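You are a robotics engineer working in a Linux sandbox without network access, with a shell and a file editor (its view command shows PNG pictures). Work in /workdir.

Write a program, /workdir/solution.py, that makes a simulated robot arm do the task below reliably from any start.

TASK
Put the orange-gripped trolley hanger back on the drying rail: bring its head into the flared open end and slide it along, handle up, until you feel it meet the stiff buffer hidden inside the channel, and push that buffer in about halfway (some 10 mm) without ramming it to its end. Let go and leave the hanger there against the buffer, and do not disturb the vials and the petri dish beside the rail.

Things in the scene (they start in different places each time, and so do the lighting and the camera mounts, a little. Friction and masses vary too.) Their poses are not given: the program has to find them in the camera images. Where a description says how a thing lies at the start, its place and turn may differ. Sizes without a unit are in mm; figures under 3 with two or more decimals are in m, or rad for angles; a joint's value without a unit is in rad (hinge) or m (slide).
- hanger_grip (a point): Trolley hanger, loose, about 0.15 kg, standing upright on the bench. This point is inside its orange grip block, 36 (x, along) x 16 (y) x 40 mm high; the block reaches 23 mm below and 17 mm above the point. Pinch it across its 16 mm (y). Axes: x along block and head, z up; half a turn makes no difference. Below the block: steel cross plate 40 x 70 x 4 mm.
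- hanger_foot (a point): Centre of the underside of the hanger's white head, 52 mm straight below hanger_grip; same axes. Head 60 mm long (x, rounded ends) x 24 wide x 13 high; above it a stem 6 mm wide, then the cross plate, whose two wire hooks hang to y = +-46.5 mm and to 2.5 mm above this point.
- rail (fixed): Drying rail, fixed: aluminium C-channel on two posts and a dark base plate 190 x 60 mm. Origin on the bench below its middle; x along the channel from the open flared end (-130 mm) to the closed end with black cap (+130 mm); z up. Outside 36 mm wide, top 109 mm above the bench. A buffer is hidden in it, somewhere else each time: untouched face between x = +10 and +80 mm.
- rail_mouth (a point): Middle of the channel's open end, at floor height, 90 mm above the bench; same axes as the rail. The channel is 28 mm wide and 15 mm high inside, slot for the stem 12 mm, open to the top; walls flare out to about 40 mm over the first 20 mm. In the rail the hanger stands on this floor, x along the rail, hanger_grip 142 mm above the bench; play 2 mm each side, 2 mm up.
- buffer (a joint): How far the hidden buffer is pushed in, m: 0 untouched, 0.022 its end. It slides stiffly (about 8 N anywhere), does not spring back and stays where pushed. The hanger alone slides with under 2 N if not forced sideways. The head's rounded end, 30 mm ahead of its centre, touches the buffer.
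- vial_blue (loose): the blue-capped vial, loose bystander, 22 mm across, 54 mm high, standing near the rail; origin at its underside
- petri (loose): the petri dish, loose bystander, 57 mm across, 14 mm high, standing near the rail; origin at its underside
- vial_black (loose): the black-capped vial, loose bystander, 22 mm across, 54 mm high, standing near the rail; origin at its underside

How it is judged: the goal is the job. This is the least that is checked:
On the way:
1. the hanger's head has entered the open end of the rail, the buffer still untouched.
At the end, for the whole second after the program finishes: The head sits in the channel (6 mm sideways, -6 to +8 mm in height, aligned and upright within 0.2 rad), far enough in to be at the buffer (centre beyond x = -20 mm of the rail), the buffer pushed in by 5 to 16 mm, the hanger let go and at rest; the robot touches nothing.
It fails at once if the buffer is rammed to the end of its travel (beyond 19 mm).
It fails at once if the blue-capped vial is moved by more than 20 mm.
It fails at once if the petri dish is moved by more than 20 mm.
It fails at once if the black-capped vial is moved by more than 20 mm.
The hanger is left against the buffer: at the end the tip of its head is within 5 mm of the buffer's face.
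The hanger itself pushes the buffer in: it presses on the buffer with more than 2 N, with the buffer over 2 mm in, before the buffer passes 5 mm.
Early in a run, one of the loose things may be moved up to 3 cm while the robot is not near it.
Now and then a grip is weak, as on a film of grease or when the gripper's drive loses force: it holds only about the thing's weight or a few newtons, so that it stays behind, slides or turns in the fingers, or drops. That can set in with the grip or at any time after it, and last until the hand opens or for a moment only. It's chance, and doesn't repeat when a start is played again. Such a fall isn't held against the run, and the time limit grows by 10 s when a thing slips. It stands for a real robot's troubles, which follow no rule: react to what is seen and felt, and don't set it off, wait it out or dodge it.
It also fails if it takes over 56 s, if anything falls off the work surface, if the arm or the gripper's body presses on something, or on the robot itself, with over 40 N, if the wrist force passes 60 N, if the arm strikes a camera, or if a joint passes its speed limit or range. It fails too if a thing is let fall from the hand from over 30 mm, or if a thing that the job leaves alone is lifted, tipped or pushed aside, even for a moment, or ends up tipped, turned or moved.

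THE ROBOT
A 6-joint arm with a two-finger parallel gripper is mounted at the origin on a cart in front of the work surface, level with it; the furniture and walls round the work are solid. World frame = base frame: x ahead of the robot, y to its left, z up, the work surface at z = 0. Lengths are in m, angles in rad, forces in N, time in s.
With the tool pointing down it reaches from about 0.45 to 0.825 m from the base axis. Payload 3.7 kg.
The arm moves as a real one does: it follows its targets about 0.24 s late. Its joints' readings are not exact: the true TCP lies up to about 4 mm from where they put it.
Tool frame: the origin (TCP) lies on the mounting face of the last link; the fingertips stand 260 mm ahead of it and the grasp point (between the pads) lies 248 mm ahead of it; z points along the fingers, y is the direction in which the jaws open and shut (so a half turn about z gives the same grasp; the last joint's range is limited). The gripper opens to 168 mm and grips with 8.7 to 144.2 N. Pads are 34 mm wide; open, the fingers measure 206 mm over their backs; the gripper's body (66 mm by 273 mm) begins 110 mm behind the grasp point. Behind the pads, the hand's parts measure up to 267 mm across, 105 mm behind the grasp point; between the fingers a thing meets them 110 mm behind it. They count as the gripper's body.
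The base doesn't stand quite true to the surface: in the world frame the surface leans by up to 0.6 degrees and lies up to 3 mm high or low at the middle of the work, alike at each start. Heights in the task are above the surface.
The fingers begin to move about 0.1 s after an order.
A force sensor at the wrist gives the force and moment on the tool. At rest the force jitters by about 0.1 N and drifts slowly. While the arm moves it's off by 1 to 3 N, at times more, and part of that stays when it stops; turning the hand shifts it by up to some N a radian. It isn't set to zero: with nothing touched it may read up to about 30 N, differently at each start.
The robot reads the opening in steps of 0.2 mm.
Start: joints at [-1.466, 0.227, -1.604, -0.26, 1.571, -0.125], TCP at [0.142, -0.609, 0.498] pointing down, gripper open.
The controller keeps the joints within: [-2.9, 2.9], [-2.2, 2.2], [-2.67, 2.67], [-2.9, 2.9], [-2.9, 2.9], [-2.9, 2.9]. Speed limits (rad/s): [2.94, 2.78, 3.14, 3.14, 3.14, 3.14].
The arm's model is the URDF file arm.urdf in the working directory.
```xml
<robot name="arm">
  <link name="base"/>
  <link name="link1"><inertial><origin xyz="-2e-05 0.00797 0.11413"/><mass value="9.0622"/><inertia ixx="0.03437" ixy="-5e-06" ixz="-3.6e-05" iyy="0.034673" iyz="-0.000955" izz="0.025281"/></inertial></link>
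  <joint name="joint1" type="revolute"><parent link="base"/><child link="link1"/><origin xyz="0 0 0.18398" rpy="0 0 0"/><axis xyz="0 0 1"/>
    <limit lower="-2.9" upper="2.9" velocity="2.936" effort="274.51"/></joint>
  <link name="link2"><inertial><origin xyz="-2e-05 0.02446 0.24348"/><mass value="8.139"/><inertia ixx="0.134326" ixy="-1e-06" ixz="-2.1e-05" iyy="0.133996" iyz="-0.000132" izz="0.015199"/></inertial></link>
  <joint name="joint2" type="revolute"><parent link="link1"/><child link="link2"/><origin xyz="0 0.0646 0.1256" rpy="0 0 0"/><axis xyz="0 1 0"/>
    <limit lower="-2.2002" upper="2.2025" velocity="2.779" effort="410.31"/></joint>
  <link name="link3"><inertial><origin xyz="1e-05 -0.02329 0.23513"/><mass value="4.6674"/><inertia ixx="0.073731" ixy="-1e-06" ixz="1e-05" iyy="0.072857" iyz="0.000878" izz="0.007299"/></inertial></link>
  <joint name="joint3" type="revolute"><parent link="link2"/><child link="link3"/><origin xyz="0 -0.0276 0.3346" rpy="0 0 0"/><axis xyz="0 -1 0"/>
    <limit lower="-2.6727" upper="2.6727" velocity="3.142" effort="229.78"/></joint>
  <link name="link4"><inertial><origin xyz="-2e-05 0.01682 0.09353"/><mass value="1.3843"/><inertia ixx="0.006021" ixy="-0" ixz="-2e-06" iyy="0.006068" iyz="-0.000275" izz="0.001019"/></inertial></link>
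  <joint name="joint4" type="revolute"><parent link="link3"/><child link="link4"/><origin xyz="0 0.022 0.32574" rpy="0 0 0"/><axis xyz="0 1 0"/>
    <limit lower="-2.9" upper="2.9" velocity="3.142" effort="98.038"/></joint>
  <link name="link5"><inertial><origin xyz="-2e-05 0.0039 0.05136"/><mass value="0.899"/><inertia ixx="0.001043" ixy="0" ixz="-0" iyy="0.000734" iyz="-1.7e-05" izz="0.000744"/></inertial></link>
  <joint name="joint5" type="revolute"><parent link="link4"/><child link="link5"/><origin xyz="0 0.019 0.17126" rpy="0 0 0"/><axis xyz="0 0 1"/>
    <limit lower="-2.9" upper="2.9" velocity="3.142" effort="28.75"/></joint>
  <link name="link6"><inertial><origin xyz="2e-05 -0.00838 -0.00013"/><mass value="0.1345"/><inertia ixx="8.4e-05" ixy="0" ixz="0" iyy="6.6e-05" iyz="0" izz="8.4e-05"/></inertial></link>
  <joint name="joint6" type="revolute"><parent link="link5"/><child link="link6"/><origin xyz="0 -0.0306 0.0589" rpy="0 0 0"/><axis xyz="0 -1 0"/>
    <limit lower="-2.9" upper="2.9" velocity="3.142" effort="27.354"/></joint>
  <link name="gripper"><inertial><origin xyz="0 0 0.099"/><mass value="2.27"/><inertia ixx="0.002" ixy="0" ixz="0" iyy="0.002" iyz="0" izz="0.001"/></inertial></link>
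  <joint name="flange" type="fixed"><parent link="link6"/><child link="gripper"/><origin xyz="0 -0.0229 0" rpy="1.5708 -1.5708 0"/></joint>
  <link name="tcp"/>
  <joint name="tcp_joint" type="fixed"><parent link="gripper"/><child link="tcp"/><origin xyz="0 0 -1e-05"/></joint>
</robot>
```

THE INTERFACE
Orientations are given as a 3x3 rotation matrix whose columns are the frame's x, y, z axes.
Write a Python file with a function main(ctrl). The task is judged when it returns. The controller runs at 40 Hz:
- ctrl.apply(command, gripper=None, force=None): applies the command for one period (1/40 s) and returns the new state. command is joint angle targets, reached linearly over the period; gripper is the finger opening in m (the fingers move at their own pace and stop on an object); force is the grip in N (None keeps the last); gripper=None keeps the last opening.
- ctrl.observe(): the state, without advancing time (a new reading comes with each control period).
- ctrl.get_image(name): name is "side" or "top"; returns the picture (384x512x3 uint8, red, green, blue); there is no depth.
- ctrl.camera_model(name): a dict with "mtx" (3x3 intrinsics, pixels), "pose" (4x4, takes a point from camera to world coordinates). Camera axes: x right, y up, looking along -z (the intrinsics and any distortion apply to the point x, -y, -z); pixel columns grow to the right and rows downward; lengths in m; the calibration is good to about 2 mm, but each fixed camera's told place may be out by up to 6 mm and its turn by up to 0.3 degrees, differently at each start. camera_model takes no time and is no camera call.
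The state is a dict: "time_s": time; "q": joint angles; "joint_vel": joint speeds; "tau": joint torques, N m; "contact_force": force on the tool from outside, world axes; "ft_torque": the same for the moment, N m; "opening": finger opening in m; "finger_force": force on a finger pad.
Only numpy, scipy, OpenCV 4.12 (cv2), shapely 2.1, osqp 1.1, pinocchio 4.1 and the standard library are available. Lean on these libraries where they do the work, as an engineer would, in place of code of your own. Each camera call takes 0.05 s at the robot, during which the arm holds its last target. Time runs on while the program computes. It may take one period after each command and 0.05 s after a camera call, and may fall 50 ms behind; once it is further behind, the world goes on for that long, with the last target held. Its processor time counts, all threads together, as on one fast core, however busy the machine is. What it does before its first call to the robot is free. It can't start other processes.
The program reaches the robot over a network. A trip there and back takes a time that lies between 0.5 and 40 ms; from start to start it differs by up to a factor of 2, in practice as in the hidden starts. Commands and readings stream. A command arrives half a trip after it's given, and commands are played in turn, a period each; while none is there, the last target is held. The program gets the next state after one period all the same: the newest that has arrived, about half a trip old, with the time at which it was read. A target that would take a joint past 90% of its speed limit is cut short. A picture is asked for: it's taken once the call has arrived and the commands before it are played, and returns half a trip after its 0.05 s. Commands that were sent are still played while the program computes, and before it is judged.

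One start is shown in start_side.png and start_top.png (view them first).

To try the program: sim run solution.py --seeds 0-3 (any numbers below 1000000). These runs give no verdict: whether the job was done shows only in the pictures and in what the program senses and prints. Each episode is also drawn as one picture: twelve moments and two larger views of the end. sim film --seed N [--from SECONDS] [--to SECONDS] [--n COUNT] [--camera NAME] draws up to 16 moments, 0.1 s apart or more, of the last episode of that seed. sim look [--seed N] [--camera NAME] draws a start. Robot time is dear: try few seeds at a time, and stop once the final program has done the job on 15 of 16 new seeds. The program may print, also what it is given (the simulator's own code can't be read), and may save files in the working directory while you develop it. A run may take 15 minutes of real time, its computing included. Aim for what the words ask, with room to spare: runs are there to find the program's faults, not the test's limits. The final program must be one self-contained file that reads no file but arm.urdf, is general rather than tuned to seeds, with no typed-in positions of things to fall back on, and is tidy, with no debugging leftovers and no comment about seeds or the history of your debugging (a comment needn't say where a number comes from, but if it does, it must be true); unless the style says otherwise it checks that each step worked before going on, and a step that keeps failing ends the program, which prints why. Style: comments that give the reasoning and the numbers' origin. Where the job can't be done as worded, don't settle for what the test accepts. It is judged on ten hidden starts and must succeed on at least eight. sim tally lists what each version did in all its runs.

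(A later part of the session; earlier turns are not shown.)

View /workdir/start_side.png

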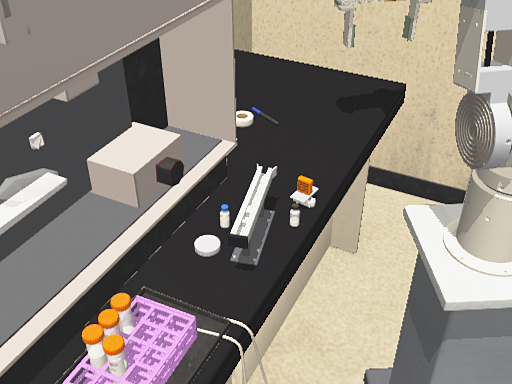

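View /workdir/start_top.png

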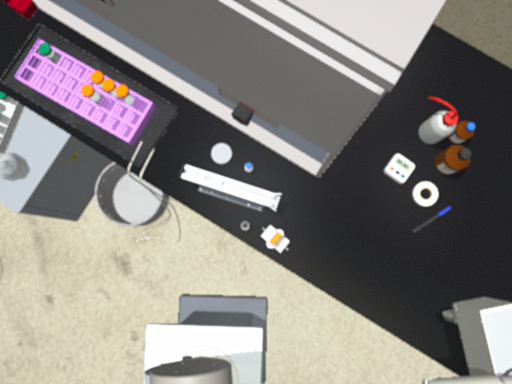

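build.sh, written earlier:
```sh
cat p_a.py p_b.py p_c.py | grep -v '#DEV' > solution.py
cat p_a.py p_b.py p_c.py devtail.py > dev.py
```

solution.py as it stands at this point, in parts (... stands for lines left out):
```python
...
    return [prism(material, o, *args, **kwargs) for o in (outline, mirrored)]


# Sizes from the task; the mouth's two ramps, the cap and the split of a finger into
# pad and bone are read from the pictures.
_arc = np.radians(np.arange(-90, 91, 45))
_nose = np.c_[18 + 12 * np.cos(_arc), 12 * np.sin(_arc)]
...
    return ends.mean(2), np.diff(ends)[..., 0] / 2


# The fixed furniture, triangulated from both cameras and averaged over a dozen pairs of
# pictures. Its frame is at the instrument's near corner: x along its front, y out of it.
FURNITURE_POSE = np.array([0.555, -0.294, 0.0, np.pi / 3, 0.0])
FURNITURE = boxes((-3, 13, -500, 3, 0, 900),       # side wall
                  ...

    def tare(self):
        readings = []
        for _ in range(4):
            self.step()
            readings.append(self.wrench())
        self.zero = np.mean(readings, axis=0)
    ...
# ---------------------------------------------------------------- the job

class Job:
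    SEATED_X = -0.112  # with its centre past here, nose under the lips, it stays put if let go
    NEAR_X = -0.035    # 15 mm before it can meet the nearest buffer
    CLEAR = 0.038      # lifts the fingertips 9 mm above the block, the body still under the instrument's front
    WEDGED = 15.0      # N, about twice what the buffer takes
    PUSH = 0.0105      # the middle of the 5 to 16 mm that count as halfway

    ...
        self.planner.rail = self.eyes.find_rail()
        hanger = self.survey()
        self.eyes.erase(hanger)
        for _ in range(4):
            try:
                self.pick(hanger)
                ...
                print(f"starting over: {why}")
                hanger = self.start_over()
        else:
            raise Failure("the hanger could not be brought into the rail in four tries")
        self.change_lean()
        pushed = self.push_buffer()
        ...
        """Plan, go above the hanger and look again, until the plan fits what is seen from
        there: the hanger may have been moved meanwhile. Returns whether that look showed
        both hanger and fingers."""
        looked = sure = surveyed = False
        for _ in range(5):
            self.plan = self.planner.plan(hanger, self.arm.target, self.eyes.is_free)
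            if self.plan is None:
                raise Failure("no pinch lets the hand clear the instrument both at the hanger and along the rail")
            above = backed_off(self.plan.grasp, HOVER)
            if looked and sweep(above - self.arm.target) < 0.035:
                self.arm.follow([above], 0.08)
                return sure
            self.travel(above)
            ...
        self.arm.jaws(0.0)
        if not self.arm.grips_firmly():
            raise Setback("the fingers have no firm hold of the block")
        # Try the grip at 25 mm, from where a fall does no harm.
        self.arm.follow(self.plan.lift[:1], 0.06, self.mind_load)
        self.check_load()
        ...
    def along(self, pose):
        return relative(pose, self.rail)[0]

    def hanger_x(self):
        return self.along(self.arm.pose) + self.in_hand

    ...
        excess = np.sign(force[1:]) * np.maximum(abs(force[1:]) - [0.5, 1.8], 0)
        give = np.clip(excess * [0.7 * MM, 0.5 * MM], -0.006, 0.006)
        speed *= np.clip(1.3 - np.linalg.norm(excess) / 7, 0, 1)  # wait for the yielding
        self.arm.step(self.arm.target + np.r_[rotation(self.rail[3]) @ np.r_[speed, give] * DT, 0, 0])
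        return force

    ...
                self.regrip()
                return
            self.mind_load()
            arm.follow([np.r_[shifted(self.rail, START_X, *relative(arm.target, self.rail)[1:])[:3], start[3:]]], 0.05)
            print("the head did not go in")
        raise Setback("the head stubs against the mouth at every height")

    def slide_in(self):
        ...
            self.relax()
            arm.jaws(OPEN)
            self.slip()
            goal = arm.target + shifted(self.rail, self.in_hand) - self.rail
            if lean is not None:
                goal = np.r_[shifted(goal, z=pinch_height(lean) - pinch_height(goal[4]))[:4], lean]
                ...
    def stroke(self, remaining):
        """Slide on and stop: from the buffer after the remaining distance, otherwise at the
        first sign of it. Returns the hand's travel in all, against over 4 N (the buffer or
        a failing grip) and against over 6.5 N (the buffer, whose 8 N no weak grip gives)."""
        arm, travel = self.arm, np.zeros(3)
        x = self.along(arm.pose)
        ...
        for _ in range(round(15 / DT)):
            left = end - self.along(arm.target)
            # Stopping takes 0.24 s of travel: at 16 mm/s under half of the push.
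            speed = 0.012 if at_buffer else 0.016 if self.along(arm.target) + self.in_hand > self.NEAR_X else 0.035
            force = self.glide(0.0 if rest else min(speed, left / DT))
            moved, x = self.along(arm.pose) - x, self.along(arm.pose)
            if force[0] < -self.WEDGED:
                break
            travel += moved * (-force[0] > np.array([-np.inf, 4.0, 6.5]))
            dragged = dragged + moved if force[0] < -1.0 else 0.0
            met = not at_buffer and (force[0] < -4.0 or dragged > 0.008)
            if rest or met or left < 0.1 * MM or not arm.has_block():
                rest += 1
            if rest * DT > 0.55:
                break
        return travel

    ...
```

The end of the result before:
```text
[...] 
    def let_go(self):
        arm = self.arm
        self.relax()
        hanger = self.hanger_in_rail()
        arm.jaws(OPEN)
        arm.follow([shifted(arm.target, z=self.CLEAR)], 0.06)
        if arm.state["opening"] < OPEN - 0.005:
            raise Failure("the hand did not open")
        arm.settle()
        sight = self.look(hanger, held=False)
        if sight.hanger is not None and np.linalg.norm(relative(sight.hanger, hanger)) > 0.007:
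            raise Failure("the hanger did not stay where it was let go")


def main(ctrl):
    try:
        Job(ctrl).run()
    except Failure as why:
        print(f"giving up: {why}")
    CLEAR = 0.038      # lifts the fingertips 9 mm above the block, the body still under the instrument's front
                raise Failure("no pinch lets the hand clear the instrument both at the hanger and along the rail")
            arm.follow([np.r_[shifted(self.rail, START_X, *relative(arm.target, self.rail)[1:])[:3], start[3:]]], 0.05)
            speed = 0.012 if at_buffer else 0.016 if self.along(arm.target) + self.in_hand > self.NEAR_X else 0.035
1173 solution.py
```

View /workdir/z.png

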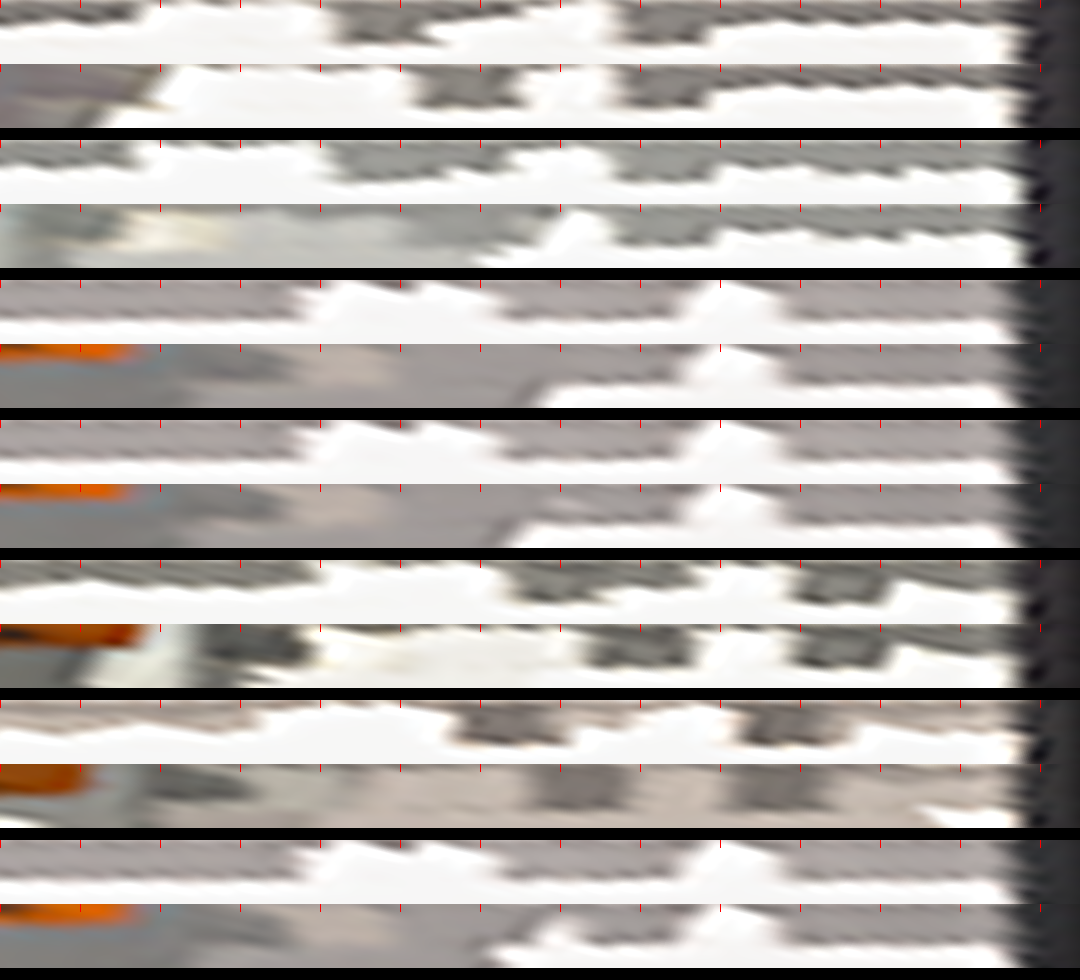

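```bash
cd /workdir; python - <<'E'
s=open('p_c.py').read()
s=s.replace('''    SEATED_X = -0.112  # with its centre past here, nose under the lips, it stays put if let go
    NEAR_X = -0.035    # 15 mm before it can meet the nearest buffer
    CLEAR = 0.038      # lifts the fingertips 9 mm above the block, the body still under the instrument's front
''','''    SEATED_X = -0.112  # with its centre past here, nose under the lips, the hanger may be let go
    NEAR_X = -0.035    # 15 mm before it can meet the nearest buffer
    CLEAR = 0.038      # puts the fingertips 9 mm above the block; the opening has room for it
''')
s=s.replace('''raise Failure("no pinch lets the hand clear the instrument both at the hanger and along the rail")''','''raise Failure("no pinch is in reach that keeps the hand clear of instrument and rail")''')
s=s.replace('''            arm.follow([np.r_[shifted(self.rail, START_X, *relative(arm.target, self.rail)[1:])[:3], start[3:]]], 0.05)
            print("the head did not go in")
''','''            print("the head did not go in: drawing back")
            arm.follow([self.slid(START_X - self.along(arm.target))], 0.05, self.mind_load)
''')
s=s.replace('''    def hanger_x(self):''','''    def slid(self, *shift):
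        """The hand's target moved along the rail's axes."""
        return arm_target_placeholder

    def hanger_x(self):''').replace("arm_target_placeholder","self.arm.target + shifted(self.rail, *shift) - self.rail")
s=s.replace("self.arm.step(self.arm.target + np.r_[rotation(self.rail[3]) @ np.r_[speed, give] * DT, 0, 0])","self.arm.step(self.slid(speed * DT, *(give * DT)))")
s=s.replace("goal = arm.target + shifted(self.rail, self.in_hand) - self.rail","goal = self.slid(self.in_hand)")
s=s.replace('''            speed = 0.012 if at_buffer else 0.016 if self.along(arm.target) + self.in_hand > self.NEAR_X else 0.035
''','''            near = self.along(arm.target) + self.in_hand > self.NEAR_X
            speed = 0.012 if at_buffer else 0.016 if near else 0.035
''').replace("(the buffer, whose 8 N no weak grip gives)","(more than a weak grip holds: the buffer)")
s=s.replace('''            dragged = dragged + moved''','''            # A weak grip gives way at a newton or two: a long, light drag calls for a look.
            dragged = dragged + moved''').replace('''            if rest * DT > 0.55:
''','''            if rest * DT > 0.55:  # twice the lag: the arm has stopped
''')
s=s.replace('''        for _ in range(4):
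            try:''','''        for _ in range(6):
            try:''').replace("in four tries","in six tries")
s=s.replace('''        # Try the grip at 25 mm, from where a fall does no harm.''','''        # Check the hold at 25 mm, from where a fall does no harm.''')
s=s.replace('''        looked = sure = surveyed = False
''','''        looked = sure = surveyed = False
''').replace('''            if looked and sweep(above - self.arm.target) < 0.035:
''','''            if looked and sweep(above - self.arm.target) < 0.035:  # a mere correction
''')
open('p_c.py','w').write(s)
s=open('p_b.py').read()
s=s.replace('''# The fixed furniture, triangulated from both cameras and averaged over a dozen pairs of
# pictures. Its frame is at the instrument's near corner: x along its front, y out of it.''','''# Keep-out for the fixed furniture, measured in a dozen pairs of pictures and padded by some
# 3 mm. Its frame is at the instrument's near corner: x along its front, y out of it.''')
open('p_b.py','w').write(s)
s=open('p_a.py').read()
s=s.replace('''# Sizes from the task; the mouth's two ramps, the cap and the split of a finger into
# pad and bone are read from the pictures.''','''# Sizes are the task's where it gives them. The rest (the mouth's two ramps, cap, wall and
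# plate thicknesses, the split of a finger into pad and bone) is estimated from pictures.''')
open('p_a.py','w').write(s)
E
sh build.sh; sed -n '1,/^class Arm/p' solution.py
mk(){ cat dev.py > f_$1.py; cat >> f_$1.py <<E

_c=Job.check_load
def _k(s):
    r=_c(s)
    if s.arm.target[2]<.13: return r
    return r._replace(rail=shifted(r.rail*[1,1,0,1,1],0,$2,$3))
Job.check_load=_k
E
}
mk g 0.007 -0.005; mk h -0.006 0.005
F='grep -E "seed .*: |peaks|FAULT|over|anew|giving|done|slide_in|stroke|not go|Error|line"'
(sim run f_g.py --seeds 106; sim run f_h.py --seeds 106) | eval $F
```

```text
"""Put the trolley hanger back on the drying rail and push the hidden buffer in halfway.

1. Find rail and hanger by fitting drawn models of them to the pictures.
2. Choose a pinch. The hand's body is 273 mm long and the rail runs close to the big
   instrument on the bench, so the hand may have to lean about its jaw axis to get by.
3. Fit the fingers in the same picture as the hanger. That cancels the errors of camera
   and arm, and shows a hanger that has been moved or has slipped.
4. Slide in, giving way to side forces, feel the buffer, push it 10 mm and let go.

Lengths are in m unless written with MM; tables of shapes are in mm. A pose is
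(x, y, z, yaw, lean): lean tips the top of a thing towards its own +x. The hand's pose is
that of its grasp point, the hanger's that of its foot.
"""
from collections import namedtuple
from itertools import product

import cv2
import numpy as np
import pinocchio as pin
from scipy.sparse.csgraph import dijkstra

cv2.setNumThreads(1)  # all threads count as time, so more of them gain nothing

MM = 1e-3
DT = 1 / 40


class Failure(Exception):
    """The job cannot go on; the message says why."""


class Setback(Exception):
    """A step went wrong in a way that a fresh grip may cure."""


# ---------------------------------------------------------------- geometry

def wrap(angle, period=2 * np.pi):
    return (angle + period / 2) % period - period / 2


def rotation(yaw, lean=0.0):
    """Rz(yaw) Ry(lean), for numbers or arrays of them."""
    c, s, cl, sl = np.cos(yaw), np.sin(yaw), np.cos(lean), np.sin(lean)
    entries = np.broadcast_arrays(c * cl, -s, c * sl, s * cl, c, s * sl, -sl, 0.0, cl)
    return np.stack(entries, -1).reshape(*entries[0].shape, 3, 3)


def shifted(pose, x=0.0, y=0.0, z=0.0):
    """The pose moved along its own level axes."""
    return pose + np.r_[rotation(pose[3]) @ [x, y, z], 0, 0]


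def relative(pose, frame):
    """The place of a pose in the level axes of another."""
    return (pose[:3] - frame[:3]) @ rotation(frame[3])


# ---------------------------------------------------------------- drawn models

# Of two solids the one with the higher tier is drawn later. Both cameras look down,
# so a solid's tier is about the height at which it begins.
Solid = namedtuple("Solid", "tier corners faces paints")
PAINTS = {}  # (material, side) -> label; label 0 is the background


def prism(material, outline, z0, z1, tier=None, ramp=0.0, taper=0.0):
    """An upright prism on an anticlockwise outline. ramp raises its -x end; taper moves
    the top of its outer y side outwards."""
    outline = np.array(outline, float)
    n, (x, y) = len(outline), outline.T
    rise = ramp * (x.max() - x) / np.ptp(x)
    wider = taper * np.sign(y) * (abs(y) == abs(y).max())
    corners = np.r_[np.c_[x, y, z0 + rise], np.c_[x, y + wider, z1 + rise]] * MM
    faces, sides = [np.arange(n, 2 * n), np.arange(n)[::-1]], ["top", "bottom"]
    for i in range(n):
        j = (i + 1) % n
        faces.append(np.array([i, j, n + j, n + i]))
        dx, dy = outline[j] - outline[i]
        sides.append(round(np.arctan2(dy, dx) / (np.pi / 2)) % 4)
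    paints = [PAINTS.setdefault((material, side), len(PAINTS) + 1) for side in sides]
    return Solid((z0 if tier is None else tier) * MM, corners, faces, paints)


def rect(x0, x1, y0, y1):
    return [(x0, y0), (x1, y0), (x1, y1), (x0, y1)]


def pair(material, outline, *args, **kwargs):
    """A prism and its mirror image across y."""
    mirrored = [(x, -y) for x, y in outline[::-1]]
    return [prism(material, o, *args, **kwargs) for o in (outline, mirrored)]


# Sizes are the task's where it gives them. The rest (the mouth's two ramps, cap, wall and
# plate thicknesses, the split of a finger into pad and bone) is estimated from pictures.
_arc = np.radians(np.arange(-90, 91, 45))
_nose = np.c_[18 + 12 * np.cos(_arc), 12 * np.sin(_arc)]
HANGER = [prism("head", np.r_[_nose, -_nose], 0, 13),
          prism("plate", rect(-20, 20, -35, 35), 25, 29),
          prism("block", rect(-17.5, 17.5, -7.5, 7.5), 29.5, 68.5)]  # its edges are rounded
BLOCK = HANGER[-1]
CHANNEL = [prism("floor", rect(-130, -110, -20, 20), 86, 90, tier=80, ramp=-6),
           prism("floor", rect(-110, 130, -18, 18), 86, 90, tier=81),
           *pair("rail", [(-130, 21), (-110, 14), (-110, 18), (-130, 25)], 86, 109, tier=99),
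           *pair("rail", rect(-110, 130, 14, 18), 86, 109, tier=100)]
LIPS = [*pair("rail", rect(-117, -110, 6, 16), 105, 109, tier=104, ramp=2),
        *pair("rail", rect(-110, 130, 6, 18), 105, 109)]
RAIL = [prism("base", rect(-95, 95, -30, 30), 0, 6, tier=-10), *CHANNEL, *LIPS,
        prism("cap", rect(130, 135, -19, 19), 85, 110, tier=106)]
HAND_BODY = [prism("body", rect(-33, 33, -137, 137), 100, 248)]


def fingers(opening):
    y = opening / 2 / MM
    return (pair("pad", rect(-17, 17, y, y + 8), -9, 53, tier=0)
            + pair("finger", rect(-15, 15, y + 8, y + 19), -11, 110, tier=0, taper=3))


class Camera:
    FINE = 4  # models are drawn this much finer than the picture, for sub-pixel edges

    def __init__(self, name, model, blur):
        self.name, self.blur = name, blur
        self.mtx = np.asarray(model["mtx"], float)
        pose = np.asarray(model["pose"], float)
        self.axes, self.eye = pose[:3, :3] * [1, -1, -1], pose[:3, 3]

    def project(self, points):
        p = (points - self.eye) @ self.axes @ self.mtx.T
        return p[..., :2] / p[..., 2:]

    def on_plane(self, pixels, z):
        rays = np.insert(pixels, 2, 1.0, axis=-1) @ np.linalg.inv(self.mtx).T @ self.axes.T
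        return self.eye + rays * (z - self.eye[2]) / rays[..., 2:]

    def place(self, solids, pose, tier=None):
        """The solids at a pose, their corners in pixels. Of two solids on one tier the
        one on the camera's side comes later."""
        R = rotation(pose[3], pose[4])
        nearer = 0.01 * np.sign((self.eye - pose[:3]) @ R[:, 1])
        base = pose[2] if tier is None else tier
        return [s._replace(tier=base + s.tier + nearer * s.corners[:, 1].mean(),
                           corners=self.project(s.corners @ R.T + pose[:3])) for s in solids]

    def draw(self, placed, window):
        """A picture of paint labels, FINE times finer than the window."""
        x0, y0, w, h = window
        labels = np.zeros((h * self.FINE, w * self.FINE), np.uint8)
        for solid in sorted(placed, key=lambda s: s.tier):
            fine = (solid.corners - [x0, y0] + 0.5) * self.FINE - 0.5
            fixed = np.round(fine * 16).astype(np.int32)  # 4 binary places
            for face, paint in zip(solid.faces, solid.paints):
                if cv2.contourArea(fixed[face], oriented=True) < 0:  # faces the camera
                    cv2.fillConvexPoly(labels, fixed[face], paint, cv2.LINE_8, 4)
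        return labels

    def labels(self, placed, window):
        """Paint labels at the picture's own size."""
        return self.draw(placed, window)[self.FINE // 2::self.FINE, self.FINE // 2::self.FINE]


def window_round(placed, image, margin):
    corners = np.concatenate([s.corners for s in placed])
    size = np.array(image.shape[1::-1])
    low = np.clip(corners.min(0).astype(int) - margin, 0, size - 8)
    high = np.clip(corners.max(0).astype(int) + margin + 1, low + 8, size)
    return (*map(int, low), *map(int, high - low))


def crop(image, window):
    x0, y0, w, h = window
    return image[y0:y0 + h, x0:x0 + w]


def fit(camera, image, scene, steps, window, backdrop=None, hidden=None, brightness=1.0):
    """Gauss-Newton fit of scene(params), a list of placed solids, to the picture.

    Params start at 0 and steps are their finite differences, about half a pixel each.
    Each face takes its colour from the picture, so the lighting need not be known.
    brightness below 1 trusts hue more than grey level, for use among shadows.
    Returns the params and the correlation of drawing and picture.
    """
    raw = crop(image, window)
    usable = np.ones(raw.shape[:2]) if hidden is None else 1.0 - hidden
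    behind = None if backdrop is None else cv2.resize(
        crop(backdrop, window), None, fx=camera.FINE, fy=camera.FINE,
        interpolation=cv2.INTER_NEAREST)
    params, mix = np.zeros(len(steps)), np.eye(3) - (1 - brightness) / 3
    for blur in (2.0, 1.5, 1.1, 0.8, 0.6, 0.6, 0.6):  # pixels, coarse to fine
        labels = camera.labels(scene(params), window)
        colours = np.zeros((256, 1, 3), np.uint8)
        for paint in np.unique(labels):
            face = ((labels == paint) * usable).astype(np.uint8)
            core = cv2.erode(face, None)  # edge pixels are of mixed colour
            if face.any():
                colours[paint] = np.median(raw[(core if core.sum() > 5 else face) > 0], axis=0)

        def render(p):
            fine = camera.draw(scene(p), window)
            drawn = cv2.LUT(cv2.merge([fine] * 3), colours)
            if behind is not None:
                cv2.copyTo(behind, cv2.compare(fine, 0, cv2.CMP_EQ), drawn)
            drawn = cv2.resize(drawn, window[2:], interpolation=cv2.INTER_AREA)
            return cv2.GaussianBlur(drawn.astype(np.float32), (0, 0), np.hypot(blur, camera.blur))

        seen, drawn = cv2.GaussianBlur(raw.astype(np.float32), (0, 0), blur), render(params)
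        error = seen - drawn
        # Cauchy weights: what is far off in colour (a vial, a shadow) counts for little.
        weight = np.repeat((usable / (1 + (error ** 2).sum(2) / 60 ** 2)).ravel(), 3)
        J = np.stack([cv2.transform(render(params + d) - render(params - d), mix).ravel() / 2
                      for d in np.diag(steps)])
        change = np.linalg.solve((J * weight) @ J.T + 100 * np.eye(len(steps)),
                                 (J * weight) @ cv2.transform(error, mix).ravel())
        params += np.clip(change, -4, 4) * steps
    near = cv2.dilate((labels > 0).astype(np.uint8), None, iterations=2) * usable > 0
    match = np.corrcoef(seen[near].ravel(), drawn[near].ravel())[0, 1] if near.any() else 0.0
    return params, match


def orange(image):
    """Mask of the grip's colour: orange in shade, yellow where the light saturates red."""
    return cv2.inRange(cv2.cvtColor(image, cv2.COLOR_RGB2HSV), (6, 170, 70), (32, 255, 255))


# ---------------------------------------------------------------- seeing

# What one look gives: the poses of hanger (None if unseen) and rail, in the arm's own
# coordinates. Unless the fingers were seen, these keep the error they had before.
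Sight = namedtuple("Sight", "hanger rail fingers_seen camera")


class Eyes:
    def __init__(self, ctrl):
        self.ctrl = ctrl
        # The top camera's pictures are the softer ones.
        self.side = Camera("side", ctrl.camera_model("side"), blur=0.3)
        self.top = Camera("top", ctrl.camera_model("top"), blur=0.8)
        self.order = [self.side, self.top]
        self.overview = None  # the last picture from above with the arm out of the way
        self.rail = {}      # camera -> the rail's pose as that camera has it
        self.backdrop = {}  # camera -> the scene without hand and hanger

    @staticmethod
    def fit_alone(camera, image, solids, pose, radius):
        """Refine place and yaw of a thing that stands on the bench."""
        def moved(p):
            return pose + [p[0], p[1], 0, p[2], 0]
        params, match = fit(camera, image, lambda p: camera.place(solids, moved(p)),
                            np.array([1.2, 1.2, 1.5 / radius]) * MM,
                            window_round(camera.place(solids, pose), image, 7))
        return moved(params), match

    @staticmethod
    def snap(camera, mask, solids, pose, height, reach, in_front=()):
        """The level shift of the solids, up to reach pixels, at which what shows of them
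        overlaps the mask best (intersection over union)."""
        placed = camera.place(solids, pose)
        x0, y0, w, h = window = window_round(placed, mask, 1)
        wide = (x0 - reach, y0 - reach, w + 2 * reach, h + 2 * reach)
        shape = np.float32(camera.labels(placed, window) > 0)
        seen = np.float32(crop(np.pad(mask, reach), (x0, y0, *wide[2:])))
        clear = np.float32(camera.labels(in_front, wide) == 0)
        shared, shown = (cv2.matchTemplate(m, shape, cv2.TM_CCORR) for m in (seen * clear, clear))
        shift = np.array(cv2.minMaxLoc(shared / (shown + seen.sum() - shared + 1))[3]) - reach
        centre = pose[:3] + [0, 0, height]
        return np.r_[camera.on_plane(camera.project(centre) + shift, centre[2]) - centre, 0, 0]

    def find_rail(self):
        """The rail's pose, averaged over both cameras."""
        top, side = self.ctrl.get_image("top"), self.ctrl.get_image("side")
        # Search all the arm can reach, at the channel's height, for a bright bar of
        # 260 x 32 mm that is darker on both sides.
        cell = 5 * MM
        xs, ys = np.arange(0.1, 0.9, cell), np.arange(-0.7, 0.7, cell)
        grid = np.stack(np.broadcast_arrays(xs, ys[:, None], 0.1), -1)
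        plan = cv2.remap(top.min(2), self.top.project(grid).astype(np.float32), None,
                         cv2.INTER_LINEAR).astype(np.float32)
        X, Y = np.meshgrid(*[np.arange(-28, 29) * cell] * 2)
        found = []
        for yaw in np.radians(np.arange(0, 180, 4)):
            along, across = X * np.cos(yaw) + Y * np.sin(yaw), Y * np.cos(yaw) - X * np.sin(yaw)
            strips = [(abs(along) < 0.13) & (abs(across - y) < half)
                      for y, half in ((0, 0.016), (0.032, 0.008), (-0.032, 0.008))]
            bar, left, right = (cv2.filter2D(plan, -1, s / s.sum()) for s in strips)
            _, contrast, _, (i, j) = cv2.minMaxLoc(bar - np.maximum(left, right))
            found.append((contrast, xs[i], ys[j], yaw))
        _, x, y, yaw = max(found)
        # Which end is the mouth? Try both; flare and black cap decide the match.
        bright = cv2.threshold(side.min(2), 0, 1, cv2.THRESH_OTSU)[1]
        fits = []
        for turn in (0, np.pi):
            above, match = self.fit_alone(self.top, top, RAIL, np.array([x, y, 0, yaw + turn, 0]), 0.13)
            # From the side, the whole channel or only its lips may be lit. Start from either.
            for lit in (CHANNEL + LIPS, LIPS):
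                guess = above + self.snap(self.side, bright, lit, above, 0.1, 8)
                beside, side_match = self.fit_alone(self.side, side, RAIL, guess, 0.13)
                fits.append((match + side_match, match, above, beside))
        _, match, above, beside = max(fits, key=lambda result: result[0])
        # The cameras' stated errors allow them to differ by some 25 mm and 0.02 rad.
        if match < 0.9 or np.linalg.norm(relative(above, beside)) > 0.035 or abs(above[3] - beside[3]) > 0.03:
            raise Failure("the rail was not found in both pictures")
        above[3] = beside[3] = (above[3] + beside[3]) / 2
        self.rail = {self.top: above, self.side: beside}
        self.backdrop = {self.top: top, self.side: side}
< truncated lines 306-456 >
...  # side wall
                  (0, 800, -500, 3, 0, 113),       # sill
                  (0, 800, -500, 20, 455, 900),    # front above the opening
                  (155, 340, -300, -45, 0, 205),   # housing inside
                  (215, 270, -50, 0, 0, 197),      # its knob
                  (-330, -140, -400, -175, 0, 250))  # bottles
RAIL_BOXES = boxes((-131, -110, -25, 25, 80, 111), (-110, 135, -19, 19, 85, 110),
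                   (-95, 95, -30, 30, 0, 6), (-80, 80, -12, 12, 0, 85))
HANGER_BOXES = boxes((-30, 30, -12, 12, 0, 13), (-20, 20, -35, 35, 25, 29), (-2, 2, -47, 47, 2, 29))
OPEN = 0.038  # 11 mm to spare on each side of the block, and hardly wider than the plate
HAND_BOXES = boxes((-17, 17, -38, 38, -12, 110),     # fingers at that opening
                   (-25, 25, -70, 70, 92, 110),      # their carriages
                   (-33, 33, -137, 137, 110, 248),   # body
                   (-45, 45, -45, 45, 248, 345))     # wrist

GRIP_HEIGHT = 0.052
FLOOR = 0.091     # the foot's height in the channel: floor plus half the 2 mm of play
START_X = -0.172  # the hanger's centre when its nose is 12 mm short of the mouth
INSIDE_X = -0.085  # the same once all of its head is under the lips
LAST_X = 0.068    # farthest face (80) less the nose (30), plus the push and 8 mm of error
HOVER = 0.06      # along the fingers; their tips then stand above block and vials
TRANSIT = 0.16    # height of the empty hand on its way, fingertips well above the rail


def gap(moving, poses, fixed, frame):
    """For each pose a lower bound on the distance between two sets of boxes: the widest
    gap along the 15 separating axes of a pair of boxes. Negative means overlap."""
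    (centre_a, half_a), (centre_b, half_b) = moving, fixed
    to_frame = rotation(frame[3])
    R = to_frame.T @ rotation(poses[:, 3], poses[:, 4])
    own, unit = R.transpose(0, 2, 1), np.broadcast_to(np.eye(3), R.shape)
    crossed = np.cross(own[:, :, None], unit[:, None]).reshape(-1, 9, 3)
    crossed /= np.maximum(np.linalg.norm(crossed, axis=2, keepdims=True), 1e-6)
    axes = np.concatenate([own, unit, crossed], 1)
    centres = centre_a @ own + ((poses[:, :3] - frame[:3]) @ to_frame)[:, None]
    apart = abs((axes @ centres.transpose(0, 2, 1))[..., None] - (axes @ centre_b.T)[:, :, None])
    reach = (abs(axes @ R) @ half_a.T)[..., None] + (abs(axes) @ half_b.T)[:, :, None]
    return (apart - reach).max(1).min((1, 2))


def between(a, b):
    """Poses from a to b, so close that no part of the hand moves over 12 mm between two."""
    return np.linspace(a, b, int(sweep(b - a) / 0.012) + 2)


def sweep(change):
    """About how far the hand's corners travel in a change of pose."""
    return (np.linalg.norm(change[..., :3], axis=-1)
            + 0.17 * abs(change[..., 3]) + 0.25 * abs(change[..., 4]))


def pinch_height(lean):
    """Grasp point above the foot: raised so that the lower corner of a leaning fingertip
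    (12 mm ahead, 17 aside) stays as far above the cross plate as an upright tip does."""
    return GRIP_HEIGHT + (12 * np.cos(lean) + 17 * abs(np.sin(lean)) - 12) * MM


def carried(hand, pinch):
    """Pose of the hanger in a hand (or hands) that took it leaning by pinch."""
    hanger = np.array(hand)
    hanger[..., 4] -= pinch
    hanger[..., :3] -= rotation(hanger[..., 3], hanger[..., 4])[..., 2] * pinch_height(pinch)
    return hanger


def backed_off(hand, distance):
    return hand + np.r_[rotation(hand[3], hand[4])[:, 2] * distance, 0, 0]


def on_rail(rail, x, yaw, lean):
    """Hand pose that holds the hanger at x in the channel."""
    return np.r_[shifted(rail, x, 0, FLOOR + pinch_height(lean))[:3], yaw, lean]


# lift and carry are lists of hand poses. carry ends before the mouth, or, if parks is set,
# above a free spot where the hanger is put down to be taken with another lean.
Plan = namedtuple("Plan", "grasp lift carry parks")
LEANS = range(-60, 61, 5)  # degrees


class Planner:
    ROOMY = 0.02   # clearance worth a detour
    TIGHT = 0.005  # least clearance, about the error left after a look

    def __init__(self, kinematics, q):
        self.kinematics, self.home_q = kinematics, np.array(q)
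        self.home = kinematics.pose(q)
        self.rail = None

    def reachable(self, poses):
        for pose in poses:
            # Seed on the start's branch: swing the base round and give joint 6 the rest.
            swing = np.arctan2(pose[1], pose[0]) - np.arctan2(self.home[1], self.home[0])
            seed = self.home_q + [swing, 0, 0, 0, 0, swing - (pose[3] - self.home[3])]
            if not self.kinematics.comfortable(self.kinematics.solve(pose, seed)):
                return False
        return True

    def clearance(self, poses, pinch=None):
        """Least distance from furniture and rail of the hand and, if the lean of its pinch
        is given, of the hanger in it."""
        parts = [(HAND_BOXES, poses)]
        if pinch is not None:
            parts.append((HANGER_BOXES, carried(poses, pinch)))
        return np.min([gap(part, at, fixed, frame) for part, at in parts for fixed, frame in
                       ((FURNITURE, FURNITURE_POSE), (RAIL_BOXES, self.rail))], axis=0)

    def showing_pose(self):
        """Upright in the open beside the instrument, both fingers facing the side camera."""
        yaw = self.home[3] + wrap(FURNITURE_POSE[3] - self.home[3], np.pi)
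        return np.r_[shifted(FURNITURE_POSE, -0.15, 0.16, TRANSIT)[:3], yaw, 0]

    def vias(self, start, goal, height):
        """Poses worth passing through: either end, and the poses halfway round in the
        turn or upright, drawn out from the instrument's front and moved along it."""
        out = rotation(FURNITURE_POSE[3])
        middle = (start + goal) / 2
        centres = [start, goal, np.r_[start[:3], middle[3:]], np.r_[goal[:3], middle[3:]]]
        if abs(middle[4]) > 0.15:  # the arm cannot lean far towards its own base
            centres += [np.r_[end[:4], 0] for end in (start, goal)]
        return np.array([np.r_[(centre[:3] + out @ [x, y, 0])[:2], height, centre[3:]]
                         for centre in centres for x in (-0.1, -0.04, 0, 0.04, 0.1)
                         for y in (0, 0.025, 0.05, 0.09, 0.14)])

    def route(self, start, goal, height, pinch=None):
        """Waypoints to the goal, or None: the shortest way through the via poses, its legs
        checked only when they are about to be used."""
        ends, vias = np.array([start, goal]), self.vias(start, goal, height)
        room, end_room = self.clearance(vias, pinch), self.clearance(ends, pinch)
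        legs = {}

        def spare(a, b):
            """Least clearance on a leg. Near its ends the way may be as tight as they are,
            so long as it opens up from there."""
            if (*a, *b) not in legs:
                poses = between(a, b)
                room = self.clearance(poses, pinch)
                excused = (end_room - 2 * MM + 0.1 * sweep(poses[:, None] - ends)).min(1)
                least = room[room < excused].min(initial=1.0)
                legs[(*a, *b)] = least if least < self.TIGHT or self.reachable(poses[3::5]) else 0.0
            return legs[(*a, *b)]

        if spare(start, goal) > self.ROOMY:
            return [goal]
        usable = np.array([r > 2 * self.TIGHT and self.reachable([v]) for v, r in zip(vias, room)])
        for wanted in (self.ROOMY, 2 * self.TIGHT):
            nodes = np.r_[ends, vias[usable & (room > wanted)]]
            length = sweep(nodes[:, None] - nodes) + 0.05  # each corner costs a stop
            for _ in range(200):
                _, towards = dijkstra(length, indices=1, return_predecessors=True)
                if towards[0] < 0:
                    break
                way = [0]
                while way[-1] != 1:
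                    way.append(towards[way[-1]])
                steps = sorted(zip(way, way[1:]), key=min)  # the legs at the ends fail most
                blocked = next(((i, j) for i, j in steps if spare(nodes[i], nodes[j]) < wanted), None)
                if blocked is None:
                    return list(nodes[way[1:]])
                length[blocked] = length[blocked[::-1]] = np.inf
        return None

    def lift(self, grasp):
        """Poses that raise the hanger to the channel's height, and their clearance. From
        under the rail's overhang it first moves aside, as little as will do."""
        options = []
        for aside in (0.0, 0.012, 0.024, 0.036):
            for angle in np.arange(8 if aside else 1) * np.pi / 4:
                x, y = aside * np.cos(angle), aside * np.sin(angle)
                way = [shifted(grasp, z=0.025), shifted(grasp, x, y, 0.035), shifted(grasp, x, y, FLOOR)]
                poses = np.r_[between(way[0], way[1])[1:], between(way[1], way[2])]
                options.append((self.clearance(poses, grasp[4]).min(), way if aside else way[::2]))
            room, way = max(options, key=lambda option: option[0])
            if room > 2 * self.TIGHT:
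                break
        return way, room

    def run_clearance(self, degrees, first_x, last_x):
        """Clearance of the hand along the rail, leaning towards the closed end by degrees."""
        ends = (on_rail(self.rail, x, self.rail[3], np.radians(degrees)) for x in (first_x, last_x))
        return gap(HAND_BOXES, between(*ends), FURNITURE, FURNITURE_POSE).min()

    def inside_costs(self):
        """Cost of each lean for the way on from INSIDE_X."""
        return {k: self.shortfall(self.run_clearance(k, INSIDE_X, LAST_X)) for k in LEANS}

    @staticmethod
    def lean_inside(degrees, costs):
        """(cost, lean in degrees) for the way on, having entered with the given lean. The
        channel holds the hanger, so the hand can let go and come back with another: to
        get round the side wall, or because a steep lean is too low for the knob."""
        return min([(costs[degrees], degrees)] + [(0.6 + 0.005 * abs(k) + costs[k], k) for k in LEANS])

    def shortfall(self, room):
        """Cost of a clearance, in the radians of lean that are worth paying to avoid it."""
        return 1.5 * max(0.0, 1 - room / self.ROOMY) ** 1.5 if room > self.TIGHT else np.inf

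    def grasps(self, hanger, hand):
        """(cost, pose) of each pinch that is clear, hanger and hand being alike after a half turn."""
        for lean in np.radians(LEANS):
            grasp = np.r_[hanger[:2], hanger[2] + pinch_height(lean), hanger[3], lean]
            room = self.clearance(between(backed_off(grasp, HOVER), grasp)).min()
            if room < self.TIGHT:
                continue
            for turns in (-1, 0, 1):
                yaw = hand[3] + wrap(hanger[3] - hand[3], np.pi) + turns * np.pi
                pose = np.r_[grasp[:3], yaw, lean * np.round(np.cos(yaw - hanger[3]))]
                if abs(yaw - hand[3]) < 4.0:
                    yield abs(lean) + self.shortfall(room) + 2 * sweep((pose - hand) * [0, 0, 0, 1, 1]), pose

    def cheapest(self, hanger, hand, goal, parks):
        """The cheapest Plan that brings the hanger into line with the rail, either end first.
        goal(yaw, lean) gives a cost and the hand's poses at the start and the end of what
        follows the carry."""
        options = []
        for cost, grasp in self.grasps(hanger, hand):
            for turn in wrap(self.rail[3] - grasp[3], np.pi) + np.array([-np.pi, 0, np.pi]):
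                if abs(turn) < 3.6:
                    extra, poses = goal(grasp[3] + turn, grasp[4])
                    if extra < np.inf:
                        options.append((cost + extra + 0.15 * abs(turn), grasp, poses))
        tries = 0
        for _, grasp, poses in sorted(options, key=lambda option: option[0]):
            above = backed_off(grasp, HOVER)
            if not self.reachable([grasp, above, *poses]):
                continue
            lift, room = self.lift(grasp)
            if room < self.TIGHT or not self.reachable(lift[-1:]):
                continue
            carry = self.route(lift[-1], poses[0], poses[0][2], grasp[4])
            if carry and self.route(hand, above, TRANSIT):
                return Plan(grasp, lift, carry, parks)
            tries += 1
            if tries == 4:  # searching costs the robot's time too
                break
        return None

    def plan(self, hanger, hand, is_free):
        """A Plan, straight to the mouth if there is one, or None. is_free(pose) tells
        whether the bench is bare round a place."""
        inside = self.inside_costs()
        costs = {k: self.shortfall(self.run_clearance(k, START_X, INSIDE_X)) + self.lean_inside(k, inside)[0]
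                 for k in LEANS}

        def mouth(yaw, lean):
            cost = costs[round(np.degrees(lean * np.cos(yaw - self.rail[3])))]
            return cost, [on_rail(self.rail, x, yaw, lean) for x in (START_X, LAST_X)]

        direct = self.cheapest(hanger, hand, mouth, parks=False)
        if direct:
            return direct
        # Beside the instrument, 0.16 m out from its front, the hand can lean any way it needs.
        for x, y in product((-0.15, -0.21, -0.27, -0.33), (0.16, 0.12)):
            spot = np.r_[shifted(FURNITURE_POSE, x, y)[:3], self.rail[3], 0]

            def park(yaw, lean):
                down = np.r_[spot[:2], pinch_height(lean), yaw, lean]
                poses = np.array([shifted(down, z=FLOOR), down, backed_off(down, HOVER)])
                return self.shortfall(self.clearance(poses).min()), poses

            if is_free(spot) and self.cheapest(spot, self.home, mouth, parks=False):
                return self.cheapest(hanger, hand, park, parks=True)
        return None


# ---------------------------------------------------------------- moving

class Arm:
seed 106: ran (28.07 s, 0.96 s of it while the program computed)
  peaks (forces smoothed over 0.04 s; joint_speed as a share of its limit): {'wrist_N': 11.75, 'joint_speed': 0.36}
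     15.6 slide_in (True, array([-90.6,  -4.9,   4.6]))
     23.3 stroke (array([132.3,   2.7,   2.5]), 'x', np.float64(47.2), array([-5.1,  4.4]), 'F', array([-8.6,  0.1,  0.4]))
     24.7 stroke (array([7.6, 7.6, 7.6]), 'x', np.float64(55.1), array([-5. ,  4.4]), 'F', array([-8.6,  0.3,  0.6]))
    done: the hanger stands against the buffer, which is 10.2 mm in
seed 106 drawn, picture: /workdir/pics/film_45_106.png
seed 106: ran (28.26 s, 0.89 s of it while the program computed)
  peaks (forces smoothed over 0.04 s; joint_speed as a share of its limit): {'wrist_N': 17.06, 'joint_speed': 0.36}
     15.9 slide_in (True, array([-90.4,   5.4,  -4.9]))
     23.5 stroke (array([131.9,   2.5,   2.3]), 'x', np.float64(46.7), array([ 5.2, -5.2]), 'F', array([-8.5,  0.1,  0.5]))
     25.0 stroke (array([7.7, 7.7, 7.7]), 'x', np.float64(54.7), array([ 5.2, -5.2]), 'F', array([-8.6,  0.2,  0.4]))
    done: the hanger stands against the buffer, which is 10.2 mm in
seed 106 drawn, picture: /workdir/pics/film_46_106.png
```

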